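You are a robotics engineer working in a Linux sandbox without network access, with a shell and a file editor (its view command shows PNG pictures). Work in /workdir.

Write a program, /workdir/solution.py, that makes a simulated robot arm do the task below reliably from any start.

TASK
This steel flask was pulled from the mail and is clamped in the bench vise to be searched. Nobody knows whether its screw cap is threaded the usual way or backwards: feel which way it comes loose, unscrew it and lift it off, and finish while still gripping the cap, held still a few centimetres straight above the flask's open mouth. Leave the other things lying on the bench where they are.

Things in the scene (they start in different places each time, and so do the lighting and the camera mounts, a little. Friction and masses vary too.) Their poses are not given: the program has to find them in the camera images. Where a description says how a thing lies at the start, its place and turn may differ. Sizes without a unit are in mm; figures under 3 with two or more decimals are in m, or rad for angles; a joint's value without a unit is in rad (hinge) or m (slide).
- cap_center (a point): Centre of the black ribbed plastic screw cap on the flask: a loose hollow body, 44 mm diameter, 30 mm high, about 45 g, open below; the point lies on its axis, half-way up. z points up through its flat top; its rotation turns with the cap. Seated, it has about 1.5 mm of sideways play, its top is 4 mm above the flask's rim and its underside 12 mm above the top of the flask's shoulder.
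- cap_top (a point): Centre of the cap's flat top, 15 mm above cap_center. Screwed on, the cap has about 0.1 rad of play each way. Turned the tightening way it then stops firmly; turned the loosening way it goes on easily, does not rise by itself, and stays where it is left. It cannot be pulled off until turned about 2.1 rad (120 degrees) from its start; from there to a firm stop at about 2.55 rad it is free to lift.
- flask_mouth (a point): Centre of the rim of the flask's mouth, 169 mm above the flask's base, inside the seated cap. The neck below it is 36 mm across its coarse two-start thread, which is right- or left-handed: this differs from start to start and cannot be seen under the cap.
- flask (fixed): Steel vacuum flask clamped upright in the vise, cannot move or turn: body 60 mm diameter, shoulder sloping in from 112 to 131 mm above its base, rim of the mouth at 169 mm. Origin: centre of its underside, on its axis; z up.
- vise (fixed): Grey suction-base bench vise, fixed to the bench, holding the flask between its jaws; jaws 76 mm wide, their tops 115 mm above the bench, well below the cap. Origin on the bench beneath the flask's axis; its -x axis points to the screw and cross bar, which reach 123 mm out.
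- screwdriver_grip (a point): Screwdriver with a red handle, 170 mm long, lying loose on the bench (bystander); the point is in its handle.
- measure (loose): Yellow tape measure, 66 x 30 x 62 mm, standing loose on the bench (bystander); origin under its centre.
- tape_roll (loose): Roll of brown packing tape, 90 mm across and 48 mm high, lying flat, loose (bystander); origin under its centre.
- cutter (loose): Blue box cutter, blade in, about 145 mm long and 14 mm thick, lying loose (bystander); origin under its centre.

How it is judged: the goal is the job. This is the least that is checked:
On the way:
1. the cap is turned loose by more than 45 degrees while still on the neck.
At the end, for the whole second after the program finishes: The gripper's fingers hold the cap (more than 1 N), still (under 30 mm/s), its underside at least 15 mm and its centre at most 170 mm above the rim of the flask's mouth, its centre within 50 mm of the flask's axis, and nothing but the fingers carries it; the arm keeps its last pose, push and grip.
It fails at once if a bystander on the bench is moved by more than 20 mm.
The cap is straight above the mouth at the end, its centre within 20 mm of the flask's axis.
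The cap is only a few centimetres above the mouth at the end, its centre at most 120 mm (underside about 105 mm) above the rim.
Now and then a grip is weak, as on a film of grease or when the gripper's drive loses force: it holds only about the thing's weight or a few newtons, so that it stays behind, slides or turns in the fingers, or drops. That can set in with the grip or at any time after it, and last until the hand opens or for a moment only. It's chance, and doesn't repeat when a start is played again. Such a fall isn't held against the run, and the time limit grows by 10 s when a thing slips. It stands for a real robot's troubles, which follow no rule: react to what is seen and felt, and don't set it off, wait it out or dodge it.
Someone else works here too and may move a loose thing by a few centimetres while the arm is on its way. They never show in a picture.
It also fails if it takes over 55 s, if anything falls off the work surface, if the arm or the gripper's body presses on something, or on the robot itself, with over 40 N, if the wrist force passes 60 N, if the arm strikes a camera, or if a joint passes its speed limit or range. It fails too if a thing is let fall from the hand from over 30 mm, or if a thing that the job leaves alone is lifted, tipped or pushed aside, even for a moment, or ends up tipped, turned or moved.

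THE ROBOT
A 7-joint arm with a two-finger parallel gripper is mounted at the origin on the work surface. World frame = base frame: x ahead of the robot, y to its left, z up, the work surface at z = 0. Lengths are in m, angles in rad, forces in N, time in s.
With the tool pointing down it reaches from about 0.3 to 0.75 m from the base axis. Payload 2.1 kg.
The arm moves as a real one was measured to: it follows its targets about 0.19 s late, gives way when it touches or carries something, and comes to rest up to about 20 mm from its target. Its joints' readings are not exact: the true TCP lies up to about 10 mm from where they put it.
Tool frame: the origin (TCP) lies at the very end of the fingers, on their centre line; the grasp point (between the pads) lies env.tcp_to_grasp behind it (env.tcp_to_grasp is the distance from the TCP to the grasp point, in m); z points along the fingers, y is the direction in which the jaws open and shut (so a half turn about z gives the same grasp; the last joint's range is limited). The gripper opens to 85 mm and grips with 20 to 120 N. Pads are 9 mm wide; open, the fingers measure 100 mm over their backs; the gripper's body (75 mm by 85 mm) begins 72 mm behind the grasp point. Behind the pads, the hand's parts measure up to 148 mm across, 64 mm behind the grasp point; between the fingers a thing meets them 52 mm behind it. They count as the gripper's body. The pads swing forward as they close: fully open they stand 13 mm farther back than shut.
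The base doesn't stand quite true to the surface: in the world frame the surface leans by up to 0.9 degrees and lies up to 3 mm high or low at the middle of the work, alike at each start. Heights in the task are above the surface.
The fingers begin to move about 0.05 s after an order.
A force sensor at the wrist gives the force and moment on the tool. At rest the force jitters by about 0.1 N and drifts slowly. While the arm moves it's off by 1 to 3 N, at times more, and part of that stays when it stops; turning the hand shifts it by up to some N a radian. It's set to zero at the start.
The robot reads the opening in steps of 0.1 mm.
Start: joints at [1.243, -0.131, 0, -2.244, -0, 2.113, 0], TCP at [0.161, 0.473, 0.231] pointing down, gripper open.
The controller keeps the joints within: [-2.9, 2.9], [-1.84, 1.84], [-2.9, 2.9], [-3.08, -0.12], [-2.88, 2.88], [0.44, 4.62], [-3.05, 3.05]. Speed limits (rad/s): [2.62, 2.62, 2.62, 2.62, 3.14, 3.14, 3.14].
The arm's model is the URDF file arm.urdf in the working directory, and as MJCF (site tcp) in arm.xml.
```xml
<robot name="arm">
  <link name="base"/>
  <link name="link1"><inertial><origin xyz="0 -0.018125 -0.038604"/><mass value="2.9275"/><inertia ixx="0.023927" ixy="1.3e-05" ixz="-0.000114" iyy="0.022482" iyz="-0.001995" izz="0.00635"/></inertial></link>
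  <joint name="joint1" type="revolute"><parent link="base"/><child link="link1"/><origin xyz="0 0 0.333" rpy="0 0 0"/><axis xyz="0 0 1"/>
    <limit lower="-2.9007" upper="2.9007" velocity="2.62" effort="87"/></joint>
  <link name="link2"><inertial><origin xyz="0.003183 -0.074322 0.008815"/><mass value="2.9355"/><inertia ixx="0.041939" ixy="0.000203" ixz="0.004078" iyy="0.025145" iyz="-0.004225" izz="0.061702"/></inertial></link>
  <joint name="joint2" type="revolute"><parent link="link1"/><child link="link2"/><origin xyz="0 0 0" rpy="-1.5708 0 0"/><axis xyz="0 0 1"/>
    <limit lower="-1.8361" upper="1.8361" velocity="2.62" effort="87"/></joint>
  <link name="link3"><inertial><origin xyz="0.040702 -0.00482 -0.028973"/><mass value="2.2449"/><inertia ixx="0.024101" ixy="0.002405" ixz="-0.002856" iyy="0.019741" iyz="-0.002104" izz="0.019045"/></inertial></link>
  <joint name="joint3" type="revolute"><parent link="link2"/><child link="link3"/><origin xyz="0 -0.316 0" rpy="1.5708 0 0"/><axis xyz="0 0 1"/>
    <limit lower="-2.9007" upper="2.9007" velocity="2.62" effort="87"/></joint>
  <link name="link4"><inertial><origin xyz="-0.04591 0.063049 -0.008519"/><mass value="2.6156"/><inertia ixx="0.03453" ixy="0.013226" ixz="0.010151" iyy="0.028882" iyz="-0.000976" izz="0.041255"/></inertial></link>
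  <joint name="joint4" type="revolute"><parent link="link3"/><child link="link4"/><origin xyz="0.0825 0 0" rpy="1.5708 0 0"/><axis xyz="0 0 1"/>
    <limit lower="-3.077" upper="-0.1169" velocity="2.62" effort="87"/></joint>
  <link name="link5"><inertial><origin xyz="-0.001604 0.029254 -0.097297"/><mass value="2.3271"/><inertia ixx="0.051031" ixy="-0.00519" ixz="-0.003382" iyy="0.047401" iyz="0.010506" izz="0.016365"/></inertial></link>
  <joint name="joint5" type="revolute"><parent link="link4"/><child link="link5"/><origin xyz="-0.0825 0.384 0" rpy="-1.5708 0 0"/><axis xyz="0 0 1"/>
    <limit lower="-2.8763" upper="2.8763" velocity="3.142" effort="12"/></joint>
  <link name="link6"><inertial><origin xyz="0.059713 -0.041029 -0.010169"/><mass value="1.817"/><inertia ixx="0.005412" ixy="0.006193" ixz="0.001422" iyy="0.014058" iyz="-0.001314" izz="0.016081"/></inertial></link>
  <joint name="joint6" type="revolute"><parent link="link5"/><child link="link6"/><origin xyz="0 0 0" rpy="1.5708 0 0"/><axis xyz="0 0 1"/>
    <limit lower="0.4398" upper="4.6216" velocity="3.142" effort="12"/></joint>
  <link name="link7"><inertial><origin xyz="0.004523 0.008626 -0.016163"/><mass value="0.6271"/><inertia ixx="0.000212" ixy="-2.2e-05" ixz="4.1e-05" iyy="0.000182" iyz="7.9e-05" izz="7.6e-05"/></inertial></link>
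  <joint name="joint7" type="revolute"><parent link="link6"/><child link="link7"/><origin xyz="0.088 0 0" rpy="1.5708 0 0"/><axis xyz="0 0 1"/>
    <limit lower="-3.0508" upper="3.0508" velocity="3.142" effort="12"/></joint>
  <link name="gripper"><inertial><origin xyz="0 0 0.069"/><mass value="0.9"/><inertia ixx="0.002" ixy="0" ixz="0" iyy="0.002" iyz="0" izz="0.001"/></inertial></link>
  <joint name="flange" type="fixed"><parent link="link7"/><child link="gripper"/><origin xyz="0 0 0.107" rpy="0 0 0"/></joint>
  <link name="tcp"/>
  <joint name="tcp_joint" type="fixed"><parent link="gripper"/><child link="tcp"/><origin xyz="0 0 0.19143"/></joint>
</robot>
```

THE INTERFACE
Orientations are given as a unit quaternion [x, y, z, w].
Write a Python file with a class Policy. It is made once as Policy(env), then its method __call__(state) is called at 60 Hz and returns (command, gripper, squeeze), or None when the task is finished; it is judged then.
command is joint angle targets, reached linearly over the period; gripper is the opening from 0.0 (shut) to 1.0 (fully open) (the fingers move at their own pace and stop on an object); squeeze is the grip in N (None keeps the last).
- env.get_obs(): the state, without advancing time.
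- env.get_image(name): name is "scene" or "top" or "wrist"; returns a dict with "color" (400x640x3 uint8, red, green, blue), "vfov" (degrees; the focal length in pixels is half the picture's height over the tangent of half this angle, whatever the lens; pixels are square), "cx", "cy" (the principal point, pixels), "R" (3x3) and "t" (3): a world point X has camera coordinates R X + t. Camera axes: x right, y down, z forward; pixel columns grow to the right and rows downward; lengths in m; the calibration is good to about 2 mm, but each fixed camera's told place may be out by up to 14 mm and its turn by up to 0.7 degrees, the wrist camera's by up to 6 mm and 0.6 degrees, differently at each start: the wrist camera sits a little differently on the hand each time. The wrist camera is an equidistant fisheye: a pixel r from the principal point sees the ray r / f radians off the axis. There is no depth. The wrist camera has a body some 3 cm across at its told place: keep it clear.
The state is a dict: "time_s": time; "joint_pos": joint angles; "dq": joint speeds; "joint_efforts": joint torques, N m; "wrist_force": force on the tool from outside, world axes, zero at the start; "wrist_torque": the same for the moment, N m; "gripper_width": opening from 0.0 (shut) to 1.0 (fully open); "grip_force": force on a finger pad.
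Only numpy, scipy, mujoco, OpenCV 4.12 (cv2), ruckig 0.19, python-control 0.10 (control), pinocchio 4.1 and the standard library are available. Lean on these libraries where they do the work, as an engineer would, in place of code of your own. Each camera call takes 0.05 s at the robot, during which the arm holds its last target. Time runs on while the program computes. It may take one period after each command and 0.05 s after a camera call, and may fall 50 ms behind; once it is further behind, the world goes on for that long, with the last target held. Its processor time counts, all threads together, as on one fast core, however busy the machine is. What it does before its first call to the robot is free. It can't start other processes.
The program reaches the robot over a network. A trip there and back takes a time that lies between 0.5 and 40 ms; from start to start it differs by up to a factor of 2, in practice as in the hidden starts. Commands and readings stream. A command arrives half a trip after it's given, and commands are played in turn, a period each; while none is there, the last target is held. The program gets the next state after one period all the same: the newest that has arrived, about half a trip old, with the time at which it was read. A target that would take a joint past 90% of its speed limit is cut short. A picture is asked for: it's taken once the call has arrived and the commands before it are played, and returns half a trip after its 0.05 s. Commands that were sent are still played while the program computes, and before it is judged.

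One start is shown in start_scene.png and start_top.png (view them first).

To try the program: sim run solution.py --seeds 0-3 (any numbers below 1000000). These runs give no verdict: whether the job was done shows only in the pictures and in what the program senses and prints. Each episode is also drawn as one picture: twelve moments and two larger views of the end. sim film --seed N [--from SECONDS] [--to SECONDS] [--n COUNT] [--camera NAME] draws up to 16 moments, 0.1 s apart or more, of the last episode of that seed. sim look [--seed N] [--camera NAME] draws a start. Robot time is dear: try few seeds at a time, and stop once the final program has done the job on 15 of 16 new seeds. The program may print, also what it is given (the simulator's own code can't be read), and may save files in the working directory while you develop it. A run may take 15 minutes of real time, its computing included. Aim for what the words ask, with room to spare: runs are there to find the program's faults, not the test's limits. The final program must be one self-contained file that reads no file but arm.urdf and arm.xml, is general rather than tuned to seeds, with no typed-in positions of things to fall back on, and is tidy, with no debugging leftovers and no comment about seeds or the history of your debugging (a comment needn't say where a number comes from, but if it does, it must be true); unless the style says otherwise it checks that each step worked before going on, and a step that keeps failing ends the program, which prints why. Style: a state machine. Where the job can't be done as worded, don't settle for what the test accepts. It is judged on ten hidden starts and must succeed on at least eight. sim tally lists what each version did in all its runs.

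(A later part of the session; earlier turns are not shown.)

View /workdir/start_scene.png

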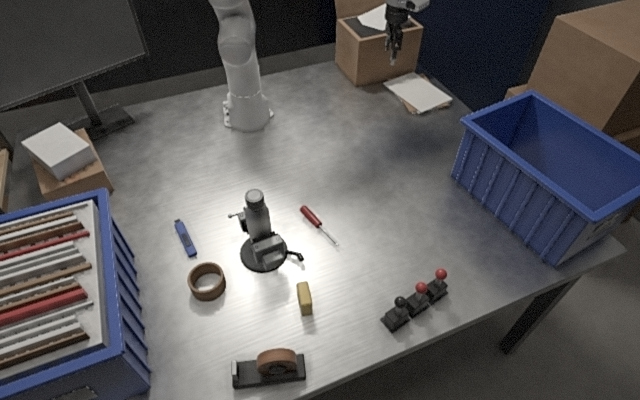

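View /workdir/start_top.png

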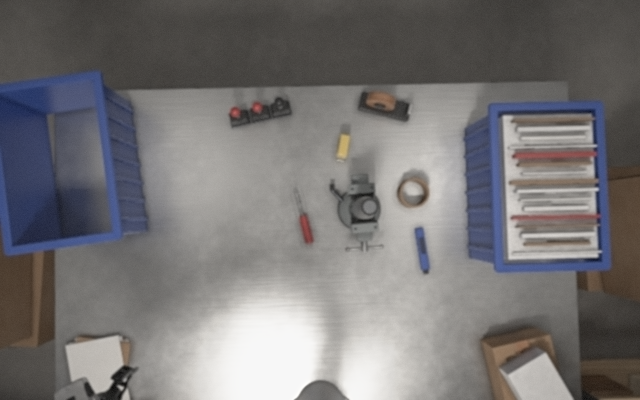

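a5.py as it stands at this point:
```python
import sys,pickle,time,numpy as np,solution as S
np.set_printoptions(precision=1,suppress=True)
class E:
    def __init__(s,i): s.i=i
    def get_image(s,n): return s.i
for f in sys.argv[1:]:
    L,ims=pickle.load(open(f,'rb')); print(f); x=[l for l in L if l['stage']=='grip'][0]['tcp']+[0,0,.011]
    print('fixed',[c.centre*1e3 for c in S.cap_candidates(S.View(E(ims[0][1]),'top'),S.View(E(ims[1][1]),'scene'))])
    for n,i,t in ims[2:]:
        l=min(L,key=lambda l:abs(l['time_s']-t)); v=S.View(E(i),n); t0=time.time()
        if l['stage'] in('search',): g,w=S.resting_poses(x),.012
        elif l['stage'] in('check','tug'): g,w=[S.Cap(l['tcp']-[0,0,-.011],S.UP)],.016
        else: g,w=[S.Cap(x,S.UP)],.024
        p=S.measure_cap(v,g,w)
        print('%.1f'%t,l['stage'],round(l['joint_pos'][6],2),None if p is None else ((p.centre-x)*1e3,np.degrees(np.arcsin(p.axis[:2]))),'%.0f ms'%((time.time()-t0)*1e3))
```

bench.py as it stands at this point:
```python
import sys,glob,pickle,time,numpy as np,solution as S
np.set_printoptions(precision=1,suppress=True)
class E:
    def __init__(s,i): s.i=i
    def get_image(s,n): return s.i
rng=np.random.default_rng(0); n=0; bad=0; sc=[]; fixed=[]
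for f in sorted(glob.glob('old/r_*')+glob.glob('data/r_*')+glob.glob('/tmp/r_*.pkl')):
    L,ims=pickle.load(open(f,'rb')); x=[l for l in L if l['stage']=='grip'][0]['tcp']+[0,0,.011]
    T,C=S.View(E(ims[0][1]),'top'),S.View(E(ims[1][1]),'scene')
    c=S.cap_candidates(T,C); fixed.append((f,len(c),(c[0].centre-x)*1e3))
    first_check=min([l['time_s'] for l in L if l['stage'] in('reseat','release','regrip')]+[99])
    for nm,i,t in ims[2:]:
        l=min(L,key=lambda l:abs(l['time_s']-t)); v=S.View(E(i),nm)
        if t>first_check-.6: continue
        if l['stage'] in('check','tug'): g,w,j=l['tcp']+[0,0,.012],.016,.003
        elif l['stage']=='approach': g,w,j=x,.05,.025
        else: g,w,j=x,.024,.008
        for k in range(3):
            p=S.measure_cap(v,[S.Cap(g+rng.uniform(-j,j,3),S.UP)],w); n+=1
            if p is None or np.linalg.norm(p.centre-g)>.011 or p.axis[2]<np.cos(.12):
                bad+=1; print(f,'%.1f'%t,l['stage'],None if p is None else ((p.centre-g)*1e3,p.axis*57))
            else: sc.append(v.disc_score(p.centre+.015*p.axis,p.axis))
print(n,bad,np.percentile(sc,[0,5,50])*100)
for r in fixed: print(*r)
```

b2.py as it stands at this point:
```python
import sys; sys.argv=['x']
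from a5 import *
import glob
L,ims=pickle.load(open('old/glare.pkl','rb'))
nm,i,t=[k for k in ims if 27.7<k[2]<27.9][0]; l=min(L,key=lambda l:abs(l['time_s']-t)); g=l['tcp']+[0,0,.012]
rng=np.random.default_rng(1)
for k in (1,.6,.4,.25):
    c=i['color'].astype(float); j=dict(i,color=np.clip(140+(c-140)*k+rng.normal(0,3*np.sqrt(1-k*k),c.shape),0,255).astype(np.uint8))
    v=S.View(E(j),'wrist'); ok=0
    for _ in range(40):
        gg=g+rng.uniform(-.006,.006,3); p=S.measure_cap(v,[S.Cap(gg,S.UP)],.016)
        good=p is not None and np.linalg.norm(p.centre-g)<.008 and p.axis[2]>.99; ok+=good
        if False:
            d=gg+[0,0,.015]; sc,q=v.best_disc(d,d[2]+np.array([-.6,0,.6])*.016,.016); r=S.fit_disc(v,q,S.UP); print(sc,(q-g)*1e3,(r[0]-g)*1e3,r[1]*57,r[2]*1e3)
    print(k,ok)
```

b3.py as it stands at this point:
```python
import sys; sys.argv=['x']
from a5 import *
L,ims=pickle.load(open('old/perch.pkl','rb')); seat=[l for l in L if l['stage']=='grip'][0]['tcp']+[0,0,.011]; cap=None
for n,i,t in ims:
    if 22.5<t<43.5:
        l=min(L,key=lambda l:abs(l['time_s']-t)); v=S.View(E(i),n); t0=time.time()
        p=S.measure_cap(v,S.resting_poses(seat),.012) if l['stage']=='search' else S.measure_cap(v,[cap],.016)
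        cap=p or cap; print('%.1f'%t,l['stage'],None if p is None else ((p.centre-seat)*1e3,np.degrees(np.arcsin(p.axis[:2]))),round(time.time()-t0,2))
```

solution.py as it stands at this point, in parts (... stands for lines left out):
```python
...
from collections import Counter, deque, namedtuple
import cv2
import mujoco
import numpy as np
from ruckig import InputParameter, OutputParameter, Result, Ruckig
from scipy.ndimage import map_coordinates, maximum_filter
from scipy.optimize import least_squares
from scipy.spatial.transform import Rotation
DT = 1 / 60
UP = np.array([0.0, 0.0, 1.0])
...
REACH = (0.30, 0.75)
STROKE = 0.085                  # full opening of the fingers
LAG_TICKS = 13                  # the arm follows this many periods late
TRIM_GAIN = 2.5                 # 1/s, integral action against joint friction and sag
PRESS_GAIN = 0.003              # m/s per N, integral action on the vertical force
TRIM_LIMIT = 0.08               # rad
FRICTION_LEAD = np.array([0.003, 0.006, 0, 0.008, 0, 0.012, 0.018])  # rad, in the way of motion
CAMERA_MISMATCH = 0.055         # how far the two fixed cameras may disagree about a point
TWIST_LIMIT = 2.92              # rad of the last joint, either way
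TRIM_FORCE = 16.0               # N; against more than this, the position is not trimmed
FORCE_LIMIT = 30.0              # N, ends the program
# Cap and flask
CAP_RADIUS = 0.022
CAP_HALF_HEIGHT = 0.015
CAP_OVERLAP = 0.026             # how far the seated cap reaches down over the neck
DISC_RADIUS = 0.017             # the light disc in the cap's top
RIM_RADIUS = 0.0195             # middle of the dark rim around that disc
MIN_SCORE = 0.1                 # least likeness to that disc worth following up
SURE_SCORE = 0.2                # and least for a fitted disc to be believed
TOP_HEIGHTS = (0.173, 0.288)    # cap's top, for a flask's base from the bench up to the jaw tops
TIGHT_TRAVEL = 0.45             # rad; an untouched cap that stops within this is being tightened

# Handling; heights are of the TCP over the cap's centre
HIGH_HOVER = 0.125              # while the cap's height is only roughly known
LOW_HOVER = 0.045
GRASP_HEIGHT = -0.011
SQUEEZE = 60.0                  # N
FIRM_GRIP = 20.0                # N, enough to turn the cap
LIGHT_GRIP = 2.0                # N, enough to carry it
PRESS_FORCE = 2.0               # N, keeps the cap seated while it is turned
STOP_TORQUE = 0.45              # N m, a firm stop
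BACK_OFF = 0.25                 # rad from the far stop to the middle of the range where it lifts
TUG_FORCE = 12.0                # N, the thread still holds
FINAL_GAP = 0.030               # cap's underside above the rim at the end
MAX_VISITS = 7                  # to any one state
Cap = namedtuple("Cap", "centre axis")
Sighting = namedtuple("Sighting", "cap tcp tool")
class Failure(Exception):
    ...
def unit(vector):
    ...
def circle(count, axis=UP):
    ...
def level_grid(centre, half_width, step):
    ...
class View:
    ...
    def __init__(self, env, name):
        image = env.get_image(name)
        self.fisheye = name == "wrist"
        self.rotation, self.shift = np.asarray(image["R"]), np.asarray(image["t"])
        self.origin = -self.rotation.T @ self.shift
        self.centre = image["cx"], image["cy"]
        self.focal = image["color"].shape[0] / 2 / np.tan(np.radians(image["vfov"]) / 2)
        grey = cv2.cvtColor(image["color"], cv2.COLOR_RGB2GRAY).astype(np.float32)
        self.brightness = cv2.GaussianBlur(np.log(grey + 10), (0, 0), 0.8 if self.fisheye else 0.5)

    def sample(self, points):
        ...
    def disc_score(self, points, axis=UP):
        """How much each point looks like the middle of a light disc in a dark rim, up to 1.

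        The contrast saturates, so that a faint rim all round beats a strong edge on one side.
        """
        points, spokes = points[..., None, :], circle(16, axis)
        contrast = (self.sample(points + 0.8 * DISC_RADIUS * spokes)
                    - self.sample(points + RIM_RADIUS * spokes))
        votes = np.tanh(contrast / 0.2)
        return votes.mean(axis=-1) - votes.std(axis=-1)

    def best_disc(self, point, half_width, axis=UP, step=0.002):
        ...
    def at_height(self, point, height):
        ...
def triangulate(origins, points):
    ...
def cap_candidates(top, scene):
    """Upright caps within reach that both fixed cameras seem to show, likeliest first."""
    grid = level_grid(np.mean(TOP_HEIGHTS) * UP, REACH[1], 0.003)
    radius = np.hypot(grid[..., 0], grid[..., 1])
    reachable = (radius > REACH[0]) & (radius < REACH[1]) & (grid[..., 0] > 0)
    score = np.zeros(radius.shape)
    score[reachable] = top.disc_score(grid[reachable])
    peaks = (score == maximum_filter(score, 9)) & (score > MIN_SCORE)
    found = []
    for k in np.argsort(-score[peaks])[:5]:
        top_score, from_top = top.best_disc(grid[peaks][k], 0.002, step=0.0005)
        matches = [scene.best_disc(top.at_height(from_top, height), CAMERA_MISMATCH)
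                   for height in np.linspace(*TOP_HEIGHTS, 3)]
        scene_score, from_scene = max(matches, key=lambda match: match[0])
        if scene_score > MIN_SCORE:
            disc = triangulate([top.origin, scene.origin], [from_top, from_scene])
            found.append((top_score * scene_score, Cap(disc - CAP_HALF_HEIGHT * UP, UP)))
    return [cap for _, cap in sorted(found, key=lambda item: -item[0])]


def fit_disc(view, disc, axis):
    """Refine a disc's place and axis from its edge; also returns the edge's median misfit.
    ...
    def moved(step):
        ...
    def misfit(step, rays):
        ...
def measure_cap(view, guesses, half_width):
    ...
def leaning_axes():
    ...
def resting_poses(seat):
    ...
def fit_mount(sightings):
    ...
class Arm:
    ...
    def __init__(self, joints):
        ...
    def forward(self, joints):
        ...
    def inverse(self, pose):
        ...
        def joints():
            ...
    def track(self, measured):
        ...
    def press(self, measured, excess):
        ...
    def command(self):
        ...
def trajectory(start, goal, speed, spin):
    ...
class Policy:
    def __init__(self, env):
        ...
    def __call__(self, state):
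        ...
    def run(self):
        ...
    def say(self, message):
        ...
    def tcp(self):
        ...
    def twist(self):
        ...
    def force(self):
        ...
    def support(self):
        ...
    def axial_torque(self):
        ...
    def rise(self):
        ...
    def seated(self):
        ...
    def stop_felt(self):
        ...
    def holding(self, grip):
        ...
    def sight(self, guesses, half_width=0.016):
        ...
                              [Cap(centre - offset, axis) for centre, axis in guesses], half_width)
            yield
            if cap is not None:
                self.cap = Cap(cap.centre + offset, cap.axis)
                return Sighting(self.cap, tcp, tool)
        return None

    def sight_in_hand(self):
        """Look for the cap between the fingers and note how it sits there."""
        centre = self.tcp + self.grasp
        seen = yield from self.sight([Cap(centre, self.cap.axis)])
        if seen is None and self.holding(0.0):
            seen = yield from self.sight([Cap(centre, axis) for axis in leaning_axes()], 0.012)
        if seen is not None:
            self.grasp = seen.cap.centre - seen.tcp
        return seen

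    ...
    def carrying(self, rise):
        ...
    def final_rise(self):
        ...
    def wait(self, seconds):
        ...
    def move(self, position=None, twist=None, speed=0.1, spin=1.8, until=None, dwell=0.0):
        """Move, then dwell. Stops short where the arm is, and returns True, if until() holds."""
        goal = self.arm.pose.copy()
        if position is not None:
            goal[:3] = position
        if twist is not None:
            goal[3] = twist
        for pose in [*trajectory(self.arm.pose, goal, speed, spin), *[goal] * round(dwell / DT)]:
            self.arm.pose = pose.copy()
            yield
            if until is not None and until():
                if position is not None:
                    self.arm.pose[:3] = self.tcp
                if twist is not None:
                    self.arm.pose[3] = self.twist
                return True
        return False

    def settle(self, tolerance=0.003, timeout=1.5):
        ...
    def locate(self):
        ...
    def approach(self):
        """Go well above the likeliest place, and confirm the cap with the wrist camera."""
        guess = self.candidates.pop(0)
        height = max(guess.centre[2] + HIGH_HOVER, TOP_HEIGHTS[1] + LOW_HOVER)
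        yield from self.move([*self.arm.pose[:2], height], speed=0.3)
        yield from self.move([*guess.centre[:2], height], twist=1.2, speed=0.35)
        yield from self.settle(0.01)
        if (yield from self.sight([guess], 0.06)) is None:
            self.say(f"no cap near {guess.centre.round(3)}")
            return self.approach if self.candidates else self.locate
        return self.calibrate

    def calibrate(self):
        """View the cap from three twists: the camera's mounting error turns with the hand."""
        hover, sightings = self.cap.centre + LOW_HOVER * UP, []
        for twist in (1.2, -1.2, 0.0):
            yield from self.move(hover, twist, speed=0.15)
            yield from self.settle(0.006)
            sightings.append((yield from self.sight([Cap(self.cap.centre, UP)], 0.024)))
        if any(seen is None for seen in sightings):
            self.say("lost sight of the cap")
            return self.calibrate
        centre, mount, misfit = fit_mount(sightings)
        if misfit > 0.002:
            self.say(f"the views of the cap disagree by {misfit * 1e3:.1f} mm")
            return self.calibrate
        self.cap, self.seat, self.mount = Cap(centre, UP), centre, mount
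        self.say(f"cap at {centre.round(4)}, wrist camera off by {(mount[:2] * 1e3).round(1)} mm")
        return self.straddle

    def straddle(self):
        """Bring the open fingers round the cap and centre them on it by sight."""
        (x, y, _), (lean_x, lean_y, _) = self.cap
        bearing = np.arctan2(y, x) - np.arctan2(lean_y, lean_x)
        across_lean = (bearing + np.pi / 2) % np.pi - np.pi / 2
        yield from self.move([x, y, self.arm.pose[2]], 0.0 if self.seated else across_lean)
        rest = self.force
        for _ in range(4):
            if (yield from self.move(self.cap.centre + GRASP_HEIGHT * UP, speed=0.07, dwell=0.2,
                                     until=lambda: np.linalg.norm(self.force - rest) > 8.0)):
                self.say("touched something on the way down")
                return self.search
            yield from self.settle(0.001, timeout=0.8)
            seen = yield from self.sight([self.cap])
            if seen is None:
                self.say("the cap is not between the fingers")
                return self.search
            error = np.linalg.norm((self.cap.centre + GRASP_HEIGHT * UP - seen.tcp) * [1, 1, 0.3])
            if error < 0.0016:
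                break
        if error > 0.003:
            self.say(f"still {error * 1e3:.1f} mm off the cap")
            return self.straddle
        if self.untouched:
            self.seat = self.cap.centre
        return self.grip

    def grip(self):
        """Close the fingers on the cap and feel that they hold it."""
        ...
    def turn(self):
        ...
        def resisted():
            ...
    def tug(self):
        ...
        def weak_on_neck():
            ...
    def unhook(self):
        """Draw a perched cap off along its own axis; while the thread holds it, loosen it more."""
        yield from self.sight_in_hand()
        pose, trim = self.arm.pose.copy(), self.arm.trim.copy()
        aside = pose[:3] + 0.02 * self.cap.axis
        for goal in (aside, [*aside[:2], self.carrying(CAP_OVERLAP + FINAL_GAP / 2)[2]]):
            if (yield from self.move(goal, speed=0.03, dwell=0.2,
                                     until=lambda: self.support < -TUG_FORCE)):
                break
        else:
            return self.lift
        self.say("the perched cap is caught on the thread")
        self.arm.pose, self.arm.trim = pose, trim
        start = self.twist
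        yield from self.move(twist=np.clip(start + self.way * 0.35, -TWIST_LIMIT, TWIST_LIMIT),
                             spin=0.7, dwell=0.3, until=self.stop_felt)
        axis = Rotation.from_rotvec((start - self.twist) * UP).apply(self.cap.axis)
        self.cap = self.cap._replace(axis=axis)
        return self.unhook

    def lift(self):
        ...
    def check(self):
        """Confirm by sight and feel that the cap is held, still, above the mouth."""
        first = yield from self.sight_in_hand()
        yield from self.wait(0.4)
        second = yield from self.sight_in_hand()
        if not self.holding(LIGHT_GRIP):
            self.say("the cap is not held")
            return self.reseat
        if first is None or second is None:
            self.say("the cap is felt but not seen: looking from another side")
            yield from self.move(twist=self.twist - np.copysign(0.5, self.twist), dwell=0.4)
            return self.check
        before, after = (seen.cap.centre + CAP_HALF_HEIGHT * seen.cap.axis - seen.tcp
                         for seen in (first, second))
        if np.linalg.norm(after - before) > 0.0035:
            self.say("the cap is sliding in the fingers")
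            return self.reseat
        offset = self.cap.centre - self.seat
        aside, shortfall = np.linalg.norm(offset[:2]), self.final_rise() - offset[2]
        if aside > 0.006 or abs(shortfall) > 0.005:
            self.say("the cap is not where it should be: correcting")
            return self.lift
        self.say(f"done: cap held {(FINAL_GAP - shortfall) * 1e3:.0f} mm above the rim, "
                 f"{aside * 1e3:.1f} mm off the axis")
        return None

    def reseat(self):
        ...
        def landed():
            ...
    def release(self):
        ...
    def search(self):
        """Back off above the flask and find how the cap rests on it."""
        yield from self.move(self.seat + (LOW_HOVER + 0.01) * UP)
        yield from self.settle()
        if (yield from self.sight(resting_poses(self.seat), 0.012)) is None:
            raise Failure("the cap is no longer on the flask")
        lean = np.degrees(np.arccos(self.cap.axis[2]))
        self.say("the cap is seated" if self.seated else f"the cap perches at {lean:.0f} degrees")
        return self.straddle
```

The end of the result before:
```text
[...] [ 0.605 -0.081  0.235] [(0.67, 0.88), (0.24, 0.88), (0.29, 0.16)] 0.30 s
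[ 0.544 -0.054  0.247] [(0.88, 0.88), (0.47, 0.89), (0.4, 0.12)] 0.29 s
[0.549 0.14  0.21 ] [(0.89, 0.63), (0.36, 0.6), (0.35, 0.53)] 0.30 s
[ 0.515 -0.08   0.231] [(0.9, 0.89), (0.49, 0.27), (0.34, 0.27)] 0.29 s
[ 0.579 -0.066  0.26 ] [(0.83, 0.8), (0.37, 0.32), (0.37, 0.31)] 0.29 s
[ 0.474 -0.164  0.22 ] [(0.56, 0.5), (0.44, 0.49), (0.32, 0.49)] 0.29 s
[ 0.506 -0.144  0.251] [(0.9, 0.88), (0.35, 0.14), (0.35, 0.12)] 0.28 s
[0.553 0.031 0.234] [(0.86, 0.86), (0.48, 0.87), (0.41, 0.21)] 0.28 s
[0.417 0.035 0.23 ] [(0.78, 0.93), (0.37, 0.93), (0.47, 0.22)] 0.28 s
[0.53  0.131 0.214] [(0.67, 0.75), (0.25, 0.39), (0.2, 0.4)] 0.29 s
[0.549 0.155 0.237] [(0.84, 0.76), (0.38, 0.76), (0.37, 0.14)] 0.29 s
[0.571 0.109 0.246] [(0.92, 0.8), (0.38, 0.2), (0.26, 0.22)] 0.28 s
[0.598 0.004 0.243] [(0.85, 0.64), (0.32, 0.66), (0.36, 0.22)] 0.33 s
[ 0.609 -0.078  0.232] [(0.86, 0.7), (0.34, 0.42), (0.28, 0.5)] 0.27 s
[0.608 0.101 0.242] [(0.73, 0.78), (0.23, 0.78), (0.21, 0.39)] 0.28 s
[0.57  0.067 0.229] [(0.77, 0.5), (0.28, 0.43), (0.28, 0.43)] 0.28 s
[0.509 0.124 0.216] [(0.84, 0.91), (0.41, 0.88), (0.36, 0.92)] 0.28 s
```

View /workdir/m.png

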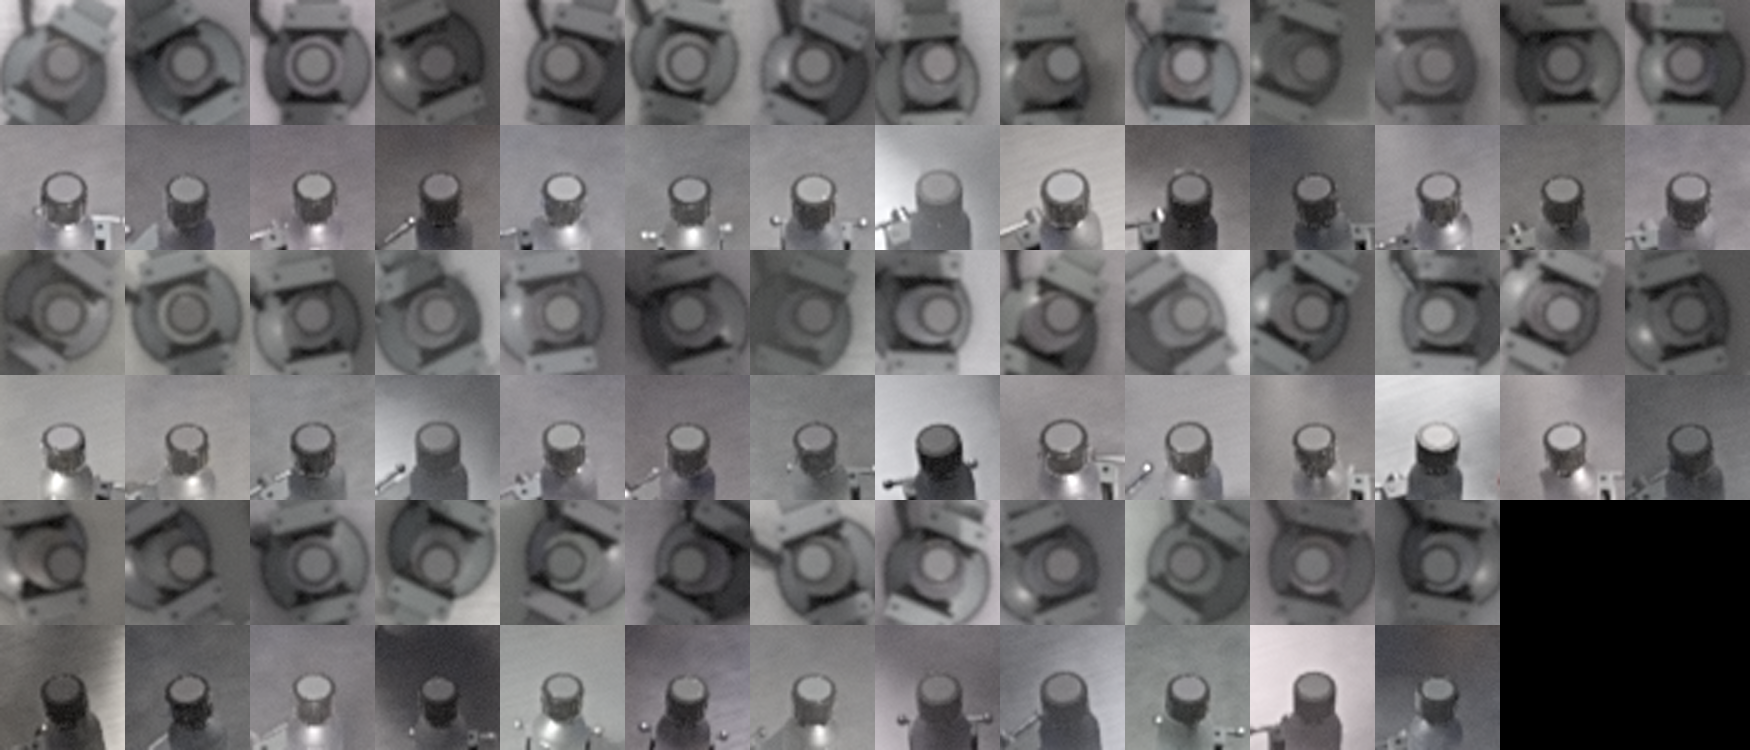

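```bash
cd /workdir; md5sum solution.py; sim run solution.py --seeds 300-307 | grep -v drawn
```

```text
cea6f141564554204bea91a20db718b5  solution.py
seed 300: ran (21.51 s, 0.36 s of it while the program computed)
  peaks (forces smoothed over 0.04 s; joint_speed as a share of its limit): {'wrist_N': 5.55, 'joint_speed': 0.58}
  printed:
      9.0 s  cap at [0.5793 0.0082 0.2216], wrist camera off by [-3.4  3.4] mm
     12.2 s  firm stop after 0.12 rad anticlockwise
     16.4 s  firm stop after 2.72 rad clockwise
     20.2 s  done: cap held 31 mm above the rim, 0.7 mm off the axis
seed 301: stopped at 9.62 s: the force at the wrist passed 60 N (9.62 s, 0.47 s of it while the program computed)
  peaks (forces smoothed over 0.04 s; joint_speed as a share of its limit): {'wrist_N': 70.78, 'joint_speed': 0.52}
  printed:
      4.5 s  no cap near [ 0.552 -0.088  0.22 ]
      6.8 s  no cap near [ 0.679 -0.076  0.171]
      9.2 s  no cap near [ 0.566 -0.481  0.156]
seed 302: ran (21.75 s, 0.37 s of it while the program computed)
  peaks (forces smoothed over 0.04 s; joint_speed as a share of its limit): {'wrist_N': 6.03, 'joint_speed': 0.58}
  printed:
      9.1 s  cap at [0.4914 0.0581 0.2212], wrist camera off by [-7.2  0.4] mm
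     16.7 s  firm stop after 2.61 rad anticlockwise
     20.4 s  done: cap held 31 mm above the rim, 0.6 mm off the axis
seed 303: ran (21.72 s, 0.37 s of it while the program computed)
  peaks (forces smoothed over 0.04 s; joint_speed as a share of its limit): {'wrist_N': 5.59, 'joint_speed': 0.57}
  printed:
      9.2 s  cap at [ 0.5291 -0.031   0.2217], wrist camera off by [1.9 2.8] mm
     12.4 s  firm stop after 0.14 rad anticlockwise
     16.6 s  firm stop after 2.71 rad clockwise
     20.4 s  done: cap held 31 mm above the rim, 0.5 mm off the axis
seed 304: ran (21.61 s, 0.3 s of it while the program computed)
  peaks (forces smoothed over 0.04 s; joint_speed as a share of its limit): {'wrist_N': 5.37, 'joint_speed': 0.58}
  printed:
      9.1 s  cap at [0.4809 0.0669 0.2196], wrist camera off by [ 2.9 -3. ] mm
     16.5 s  firm stop after 2.61 rad anticlockwise
     20.3 s  done: cap held 32 mm above the rim, 0.3 mm off the axis
seed 305: ran (23.4 s, 0.3 s of it while the program computed)
  peaks (forces smoothed over 0.04 s; joint_speed as a share of its limit): {'wrist_N': 4.22, 'joint_speed': 0.58}
  printed:
      9.1 s  cap at [0.5848 0.0455 0.2189], wrist camera off by [-0.6  1.7] mm
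     14.0 s  firm stop after 0.14 rad anticlockwise
     18.2 s  firm stop after 2.72 rad clockwise
     22.1 s  done: cap held 30 mm above the rim, 1.8 mm off the axis
seed 306: ran (21.76 s, 0.33 s of it while the program computed)
  peaks (forces smoothed over 0.04 s; joint_speed as a share of its limit): {'wrist_N': 5.56, 'joint_speed': 0.58}
  printed:
      9.2 s  cap at [ 0.5109 -0.064   0.2197], wrist camera off by [-3.9  2.8] mm
     12.4 s  firm stop after 0.13 rad anticlockwise
     16.6 s  firm stop after 2.72 rad clockwise
     20.5 s  done: cap held 31 mm above the rim, 0.1 mm off the axis
seed 307: ran (30.42 s, 0.32 s of it while the program computed)
  peaks (forces smoothed over 0.04 s; joint_speed as a share of its limit): {'wrist_N': 5.43, 'joint_speed': 0.58}
  printed:
      9.0 s  cap at [0.5757 0.0396 0.2202], wrist camera off by [2.  6.6] mm
     13.0 s  firm stop after 0.12 rad anticlockwise
     15.4 s  weak grip: 1.46 rad turned without feeling a stop
     21.5 s  weak grip: 0.65 rad turned without feeling a stop
     25.4 s  firm stop after 0.41 rad clockwise
     29.1 s  done: cap held 31 mm above the rim, 0.3 mm off the axis
8 run
```

```bash
cd /workdir; mv data/r_* old/; (cat dev.py; echo "Policy.tmax=4.7") > f0.py; sim run f0.py --seeds 301 | grep -v drawn; ls pics | grep 301; python - <<'E'
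import pickle,cv2,numpy as np
L,ims=pickle.load(open('data/r_0_0.pkl','rb'))
cv2.imwrite('m.png',np.vstack([np.hstack([ims[0][1]['color'],ims[1][1]['color']]),np.hstack([ims[2][1]['color'],cv2.resize(ims[2][1]['color'][130:255,220:420],(640,400),interpolation=cv2.INTER_CUBIC)])])[...,::-1])
E
cp $(ls -tr pics/film_*_301.png | head -1) m1.png
```

View /workdir/m.png

View /workdir/m1.png

```text
seed 301: ran (6.02 s, 0.32 s of it while the program computed)
  peaks (forces smoothed over 0.04 s; joint_speed as a share of its limit): {'wrist_N': 1.81, 'joint_speed': 0.37}
  printed:
      4.4 s  no cap near [ 0.552 -0.088  0.22 ]
    /workdir/data/r_0_0.pkl
1 run
film_85_301.png
film_86_301.png
```

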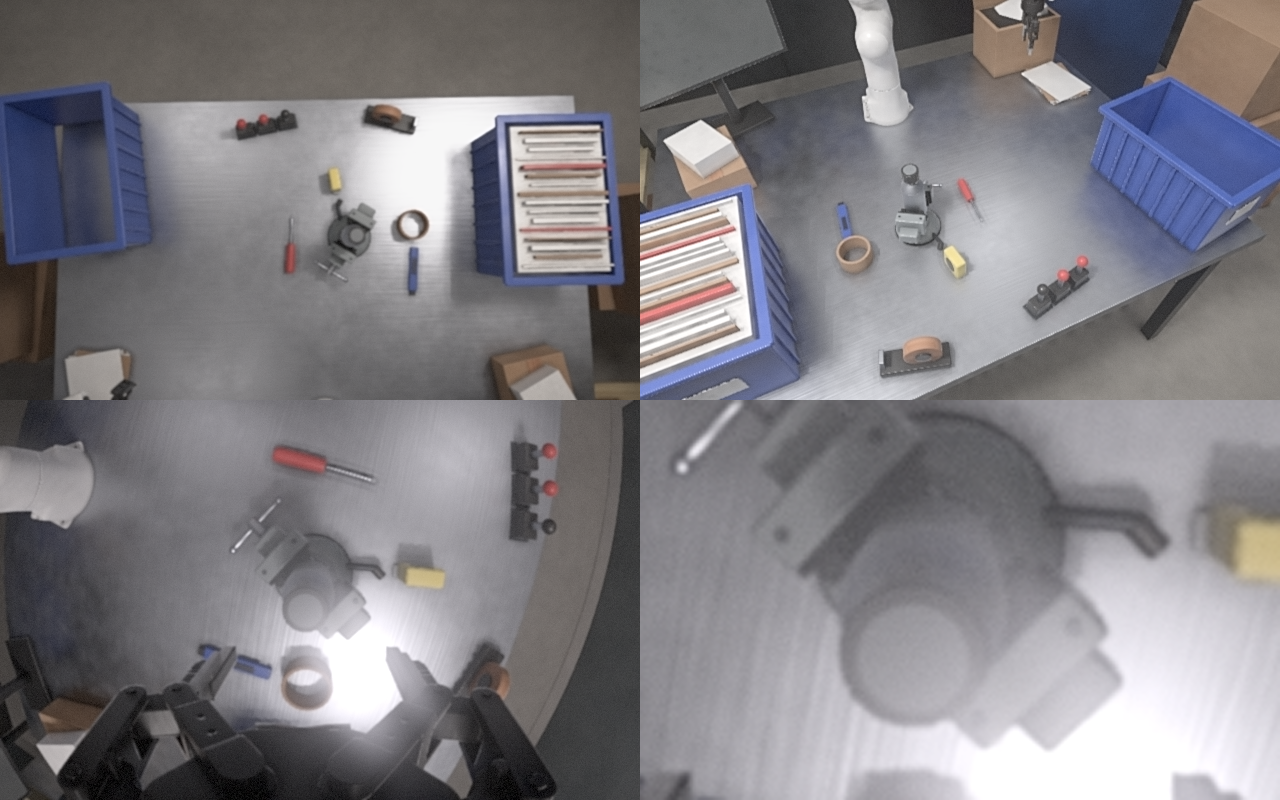

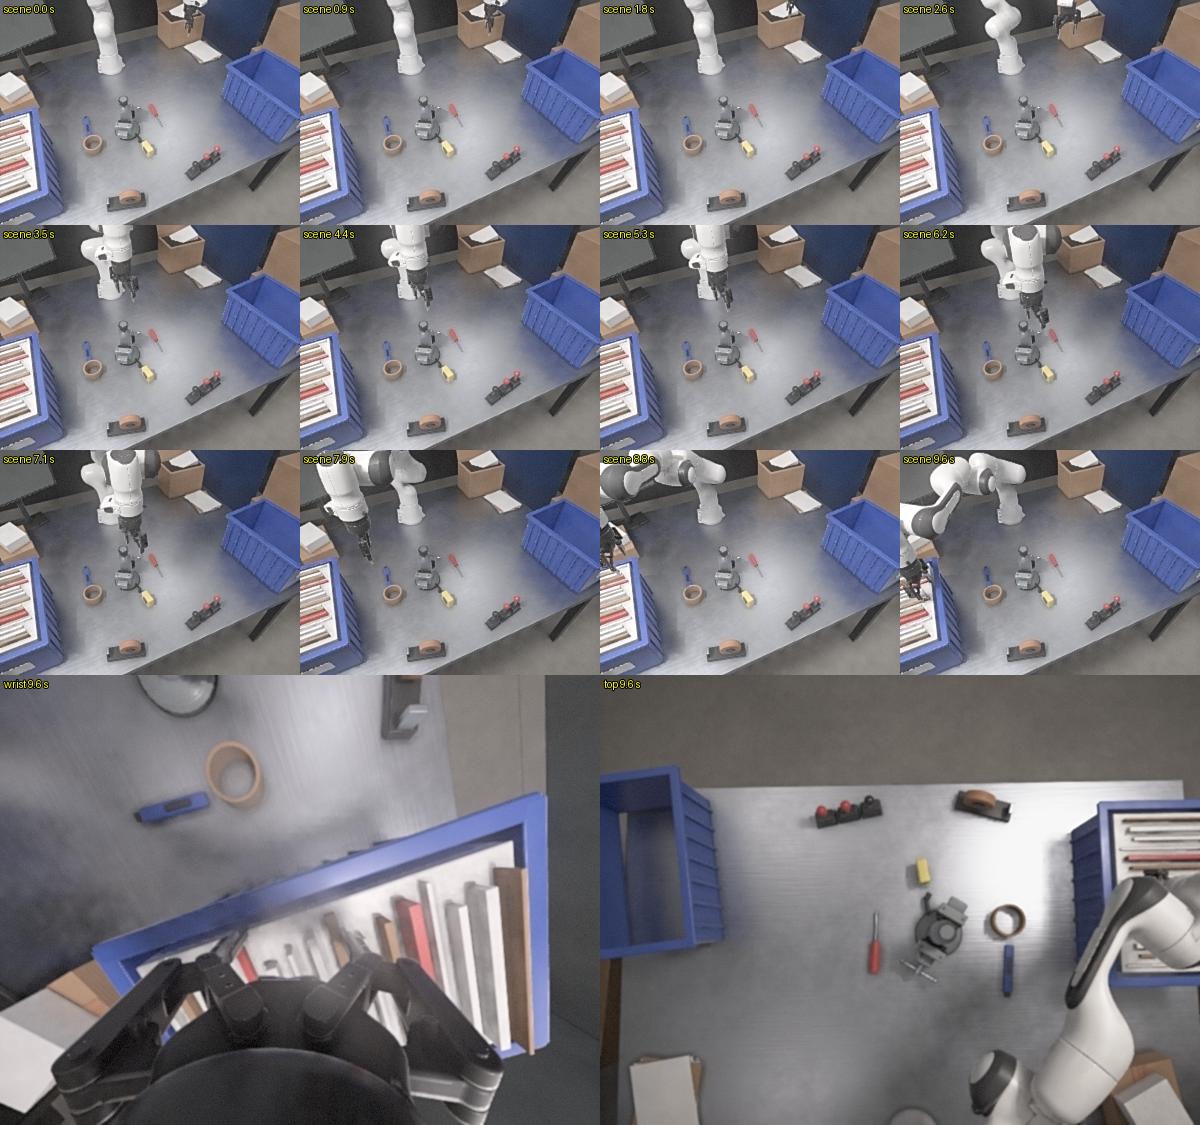

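```bash
cd /workdir; cp data/r_0_0.pkl old/bloom.pkl; rm data/r_0_0.pkl; python - <<'E'
s=open('solution.py').read()
def rep(a,b):
    global s
    assert s.count(a)==1,a
    s=s.replace(a,b)
rep("votes = np.tanh(contrast / 0.2)","votes = np.tanh(contrast / self.clear_contrast)")
rep('''        self.rotation, self.shift =''','''        self.clear_contrast = 0.06 if self.fisheye else 0.2     # glare is worst from close by
        self.rotation, self.shift =''')
rep('''        if scene_score > MIN_SCORE:
            disc = triangulate([top.origin, scene.origin], [from_top, from_scene])
            found.append((top_score * scene_score, Cap(disc - CAP_HALF_HEIGHT * UP, UP)))
    return [cap for _, cap in sorted(found, key=lambda item: -item[0])]
''','''        disc = triangulate([top.origin, scene.origin], [from_top, from_scene])
        plausible = TOP_HEIGHTS[0] < disc[2] < TOP_HEIGHTS[1] and np.hypot(*disc[:2]) < REACH[1]
        if plausible and min(top_score, scene_score) > SURE_SCORE:
            found.append((top_score * scene_score, Cap(disc - CAP_HALF_HEIGHT * UP, UP)))
    found.sort(key=lambda item: -item[0])
    return [cap for likeness, cap in found if likeness > max(SURE_SCORE, 0.8 * found[0][0])]
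''')
rep('"""Upright caps within reach that both fixed cameras seem to show, likeliest first."""','"""The upright cap within reach that both fixed cameras show best, and any close rivals."""')
rep("SURE_SCORE = 0.2                # and least for a fitted disc to be believed","SURE_SCORE = 0.2                # and least to be believed")
rep('''    def sight_in_hand(self):''','''    def sight_around(self, guesses, half_width=0.016):
        """As sight(), but turn the empty hand to other angles while glare hides the cap."""
        seen, start = (yield from self.sight(guesses, half_width)), self.twist
        for step in (1.0, 2.0):
            if seen is None:
                self.say("cap not seen: looking from another side")
                yield from self.move(twist=start - np.copysign(step, start), dwell=0.4)
                seen = yield from self.sight(guesses, half_width)
        return seen

    def sight_in_hand(self):''')
rep('''TOP_HEIGHTS[1] + LOW_HOVER)''','''TOP_HEIGHTS[1] + HIGH_HOVER / 2)''')
rep('''        if (yield from self.sight([guess], 0.06)) is None:
            self.say(f"no cap near {guess.centre.round(3)}")
            return self.approach if self.candidates else self.locate
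        return self.calibrate
''','''        if (yield from self.sight_around([guess], 0.06)) is not None:
            return self.calibrate
        if not self.candidates:
            raise Failure("the wrist camera finds no cap where the fixed cameras saw one")
        return self.approach
''')
rep('''        for twist in (1.2, -1.2, 0.0):
            yield from self.move(hover, twist, speed=0.15)
            yield from self.settle(0.006)
            sightings.append((yield from self.sight([Cap(self.cap.centre, UP)], 0.024)))
        if any(seen is None for seen in sightings):
            self.say("lost sight of the cap")
''','''        for twist in (1.2, -1.2, 0.0, 2.2, -2.2):
            yield from self.move(hover, twist, speed=0.15)
            yield from self.settle(0.006)
            seen = yield from self.sight([Cap(self.cap.centre, UP)], 0.024)
            if seen is not None:
                sightings.append(seen)
            if len(sightings) == 3:
                break
        else:
            self.say("too few clear views of the cap")
''')
rep('''        yield from self.move([x, y, self.arm.pose[2]], 0.0 if self.seated else across_lean)
''','''        twist, look = (0.0, self.sight_around) if self.seated else (across_lean, self.sight)
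        yield from self.move([x, y, self.arm.pose[2]], twist)
''')
rep("            seen = yield from self.sight([self.cap])\n","            seen = yield from look([self.cap])\n")
rep('''            self.seat = self.cap.centre
        return self.grip
''','''            self.seat = self.cap.centre
        if self.arm.pose[3] != twist:
            yield from self.move(twist=twist, dwell=0.4)
        return self.grip
''')
rep("self.sight(resting_poses(self.seat), 0.012)","self.sight_around(resting_poses(self.seat), 0.012)")
rep('''            yield from self.move(twist=self.twist - np.copysign(0.5, self.twist), dwell=0.4)
''','''            yield from self.move(twist=self.twist - self.way * 0.6, dwell=0.4)
''')
rep('''            goal[3] = twist
''','''            goal[3] = np.clip(twist, -TWIST_LIMIT, TWIST_LIMIT)
''')
rep('''        yield from self.move(twist=np.clip(start + self.way * 0.35, -TWIST_LIMIT, TWIST_LIMIT),
                             spin=0.7, dwell=0.3, until=self.stop_felt)
''','''        yield from self.move(twist=start + self.way * 0.35, spin=0.7, dwell=0.3,
                             until=self.stop_felt)
''')
open('solution.py','w').write(s)
E
cat > b4.py <<'E'
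import sys; sys.argv=['x']
from a5 import *
import glob
L,ims=pickle.load(open('old/bloom.pkl','rb')); g=S.cap_candidates(S.View(E(ims[0][1]),'top'),S.View(E(ims[1][1]),'scene')); print(g)
for n,i,t in ims[2:]:
    v=S.View(E(i),n); p=S.measure_cap(v,g[:1],.06); print(None if p is None else (p.centre*1e3,p.axis*57,v.disc_score(p.centre+.015*p.axis,p.axis)))
# false alarms: guesses away from the cap
rng=np.random.default_rng(0); n=f=0
for fn in sorted(glob.glob('old/r_[456]*')):
    L,ims=pickle.load(open(fn,'rb')); x=[l for l in L if l['stage']=='grip'][0]['tcp']
    for k in (2,3):
      for a in rng.uniform(0,6.3,3):
        p=S.measure_cap(S.View(E(ims[k][1]),'wrist'),[S.Cap(x+.11*np.array([np.cos(a),np.sin(a),0]),S.UP)],.04); n+=1; f+=p is not None
print('false',f,n)
cnt=[]
for fn in sorted(glob.glob('data/s0_*')):
    d=pickle.load(open(fn,'rb')); cnt.append(len(S.cap_candidates(S.View(E(d['top']),'top'),S.View(E(d['scene']),'scene'))))
print(cnt)
E
python b4.py; python bench.py | grep -v 'pkl [0-9] \[' | grep -v 610_-91; python a5.py /tmp/r_*.pkl | grep search; python b2.py; python b3.py | grep -c None
```

```text
[Cap(centre=array([ 0.6, -0.1,  0.2]), axis=array([0., 0., 1.]))]
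(array([ 547.7, -101.5,  211. ]), array([-2.5,  2.6, 56.9]), np.float32(0.39943424))
(array([ 547.6, -101.2,  211.2]), array([-1.6,  1.3, 57. ]), np.float32(0.37939626))
(array([ 546.8, -100.8,  210.6]), array([ 1. , -0.4, 57. ]), np.float32(0.4501844))
false 2 114
[1, 1, 1, 1, 1, 1, 1, 1, 1, 1, 1, 1, 1, 1, 1, 1, 1, 1, 1, 1, 1, 1, 1, 1, 1, 1, 1, 1, 1]
old/r_575_-73.pkl 4.1 approach (array([  2.3, -10.6,  -6.7]), array([-0.8,  2.3, 56.9]))
old/r_575_-73.pkl 4.1 approach (array([  2.3, -10.6,  -6.7]), array([-0.9,  2.5, 56.9]))
old/r_575_-73.pkl 4.1 approach (array([  2.1, -10.4,  -6.4]), array([-0.2,  2. , 57. ]))
525 24 [ 93.6  99.9 100. ]
27.1 search -0.01 None 149 ms
27.2 search -0.0 None 152 ms
23.2 search -0.01 (array([0.8, 4.9, 3.3]), array([-4. , 19.5])) 134 ms
23.3 search -0.0 (array([0.7, 4.6, 3.7]), array([-4. , 20.5])) 135 ms
23.0 search 0.0 (array([-0.5,  1.7,  4.5]), array([-5.3, 22.1])) 138 ms
23.1 search -0.0 (array([-0.6,  1.7,  5. ]), array([-5.9, 22.1])) 144 ms
21.4 search -0.0 (array([ 1. , -1.2, -3. ]), array([-1.5,  0.5])) 143 ms
35.6 search -0.0 (array([  2.5, -10.5,   5. ]), array([ 14.5, -42.2])) 145 ms
35.6 search -0.0 (array([  2.3, -10.4,   5.8]), array([ 14.9, -42.1])) 147 ms
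1 40
0.6 40
0.4 40
0.25 40
0
```

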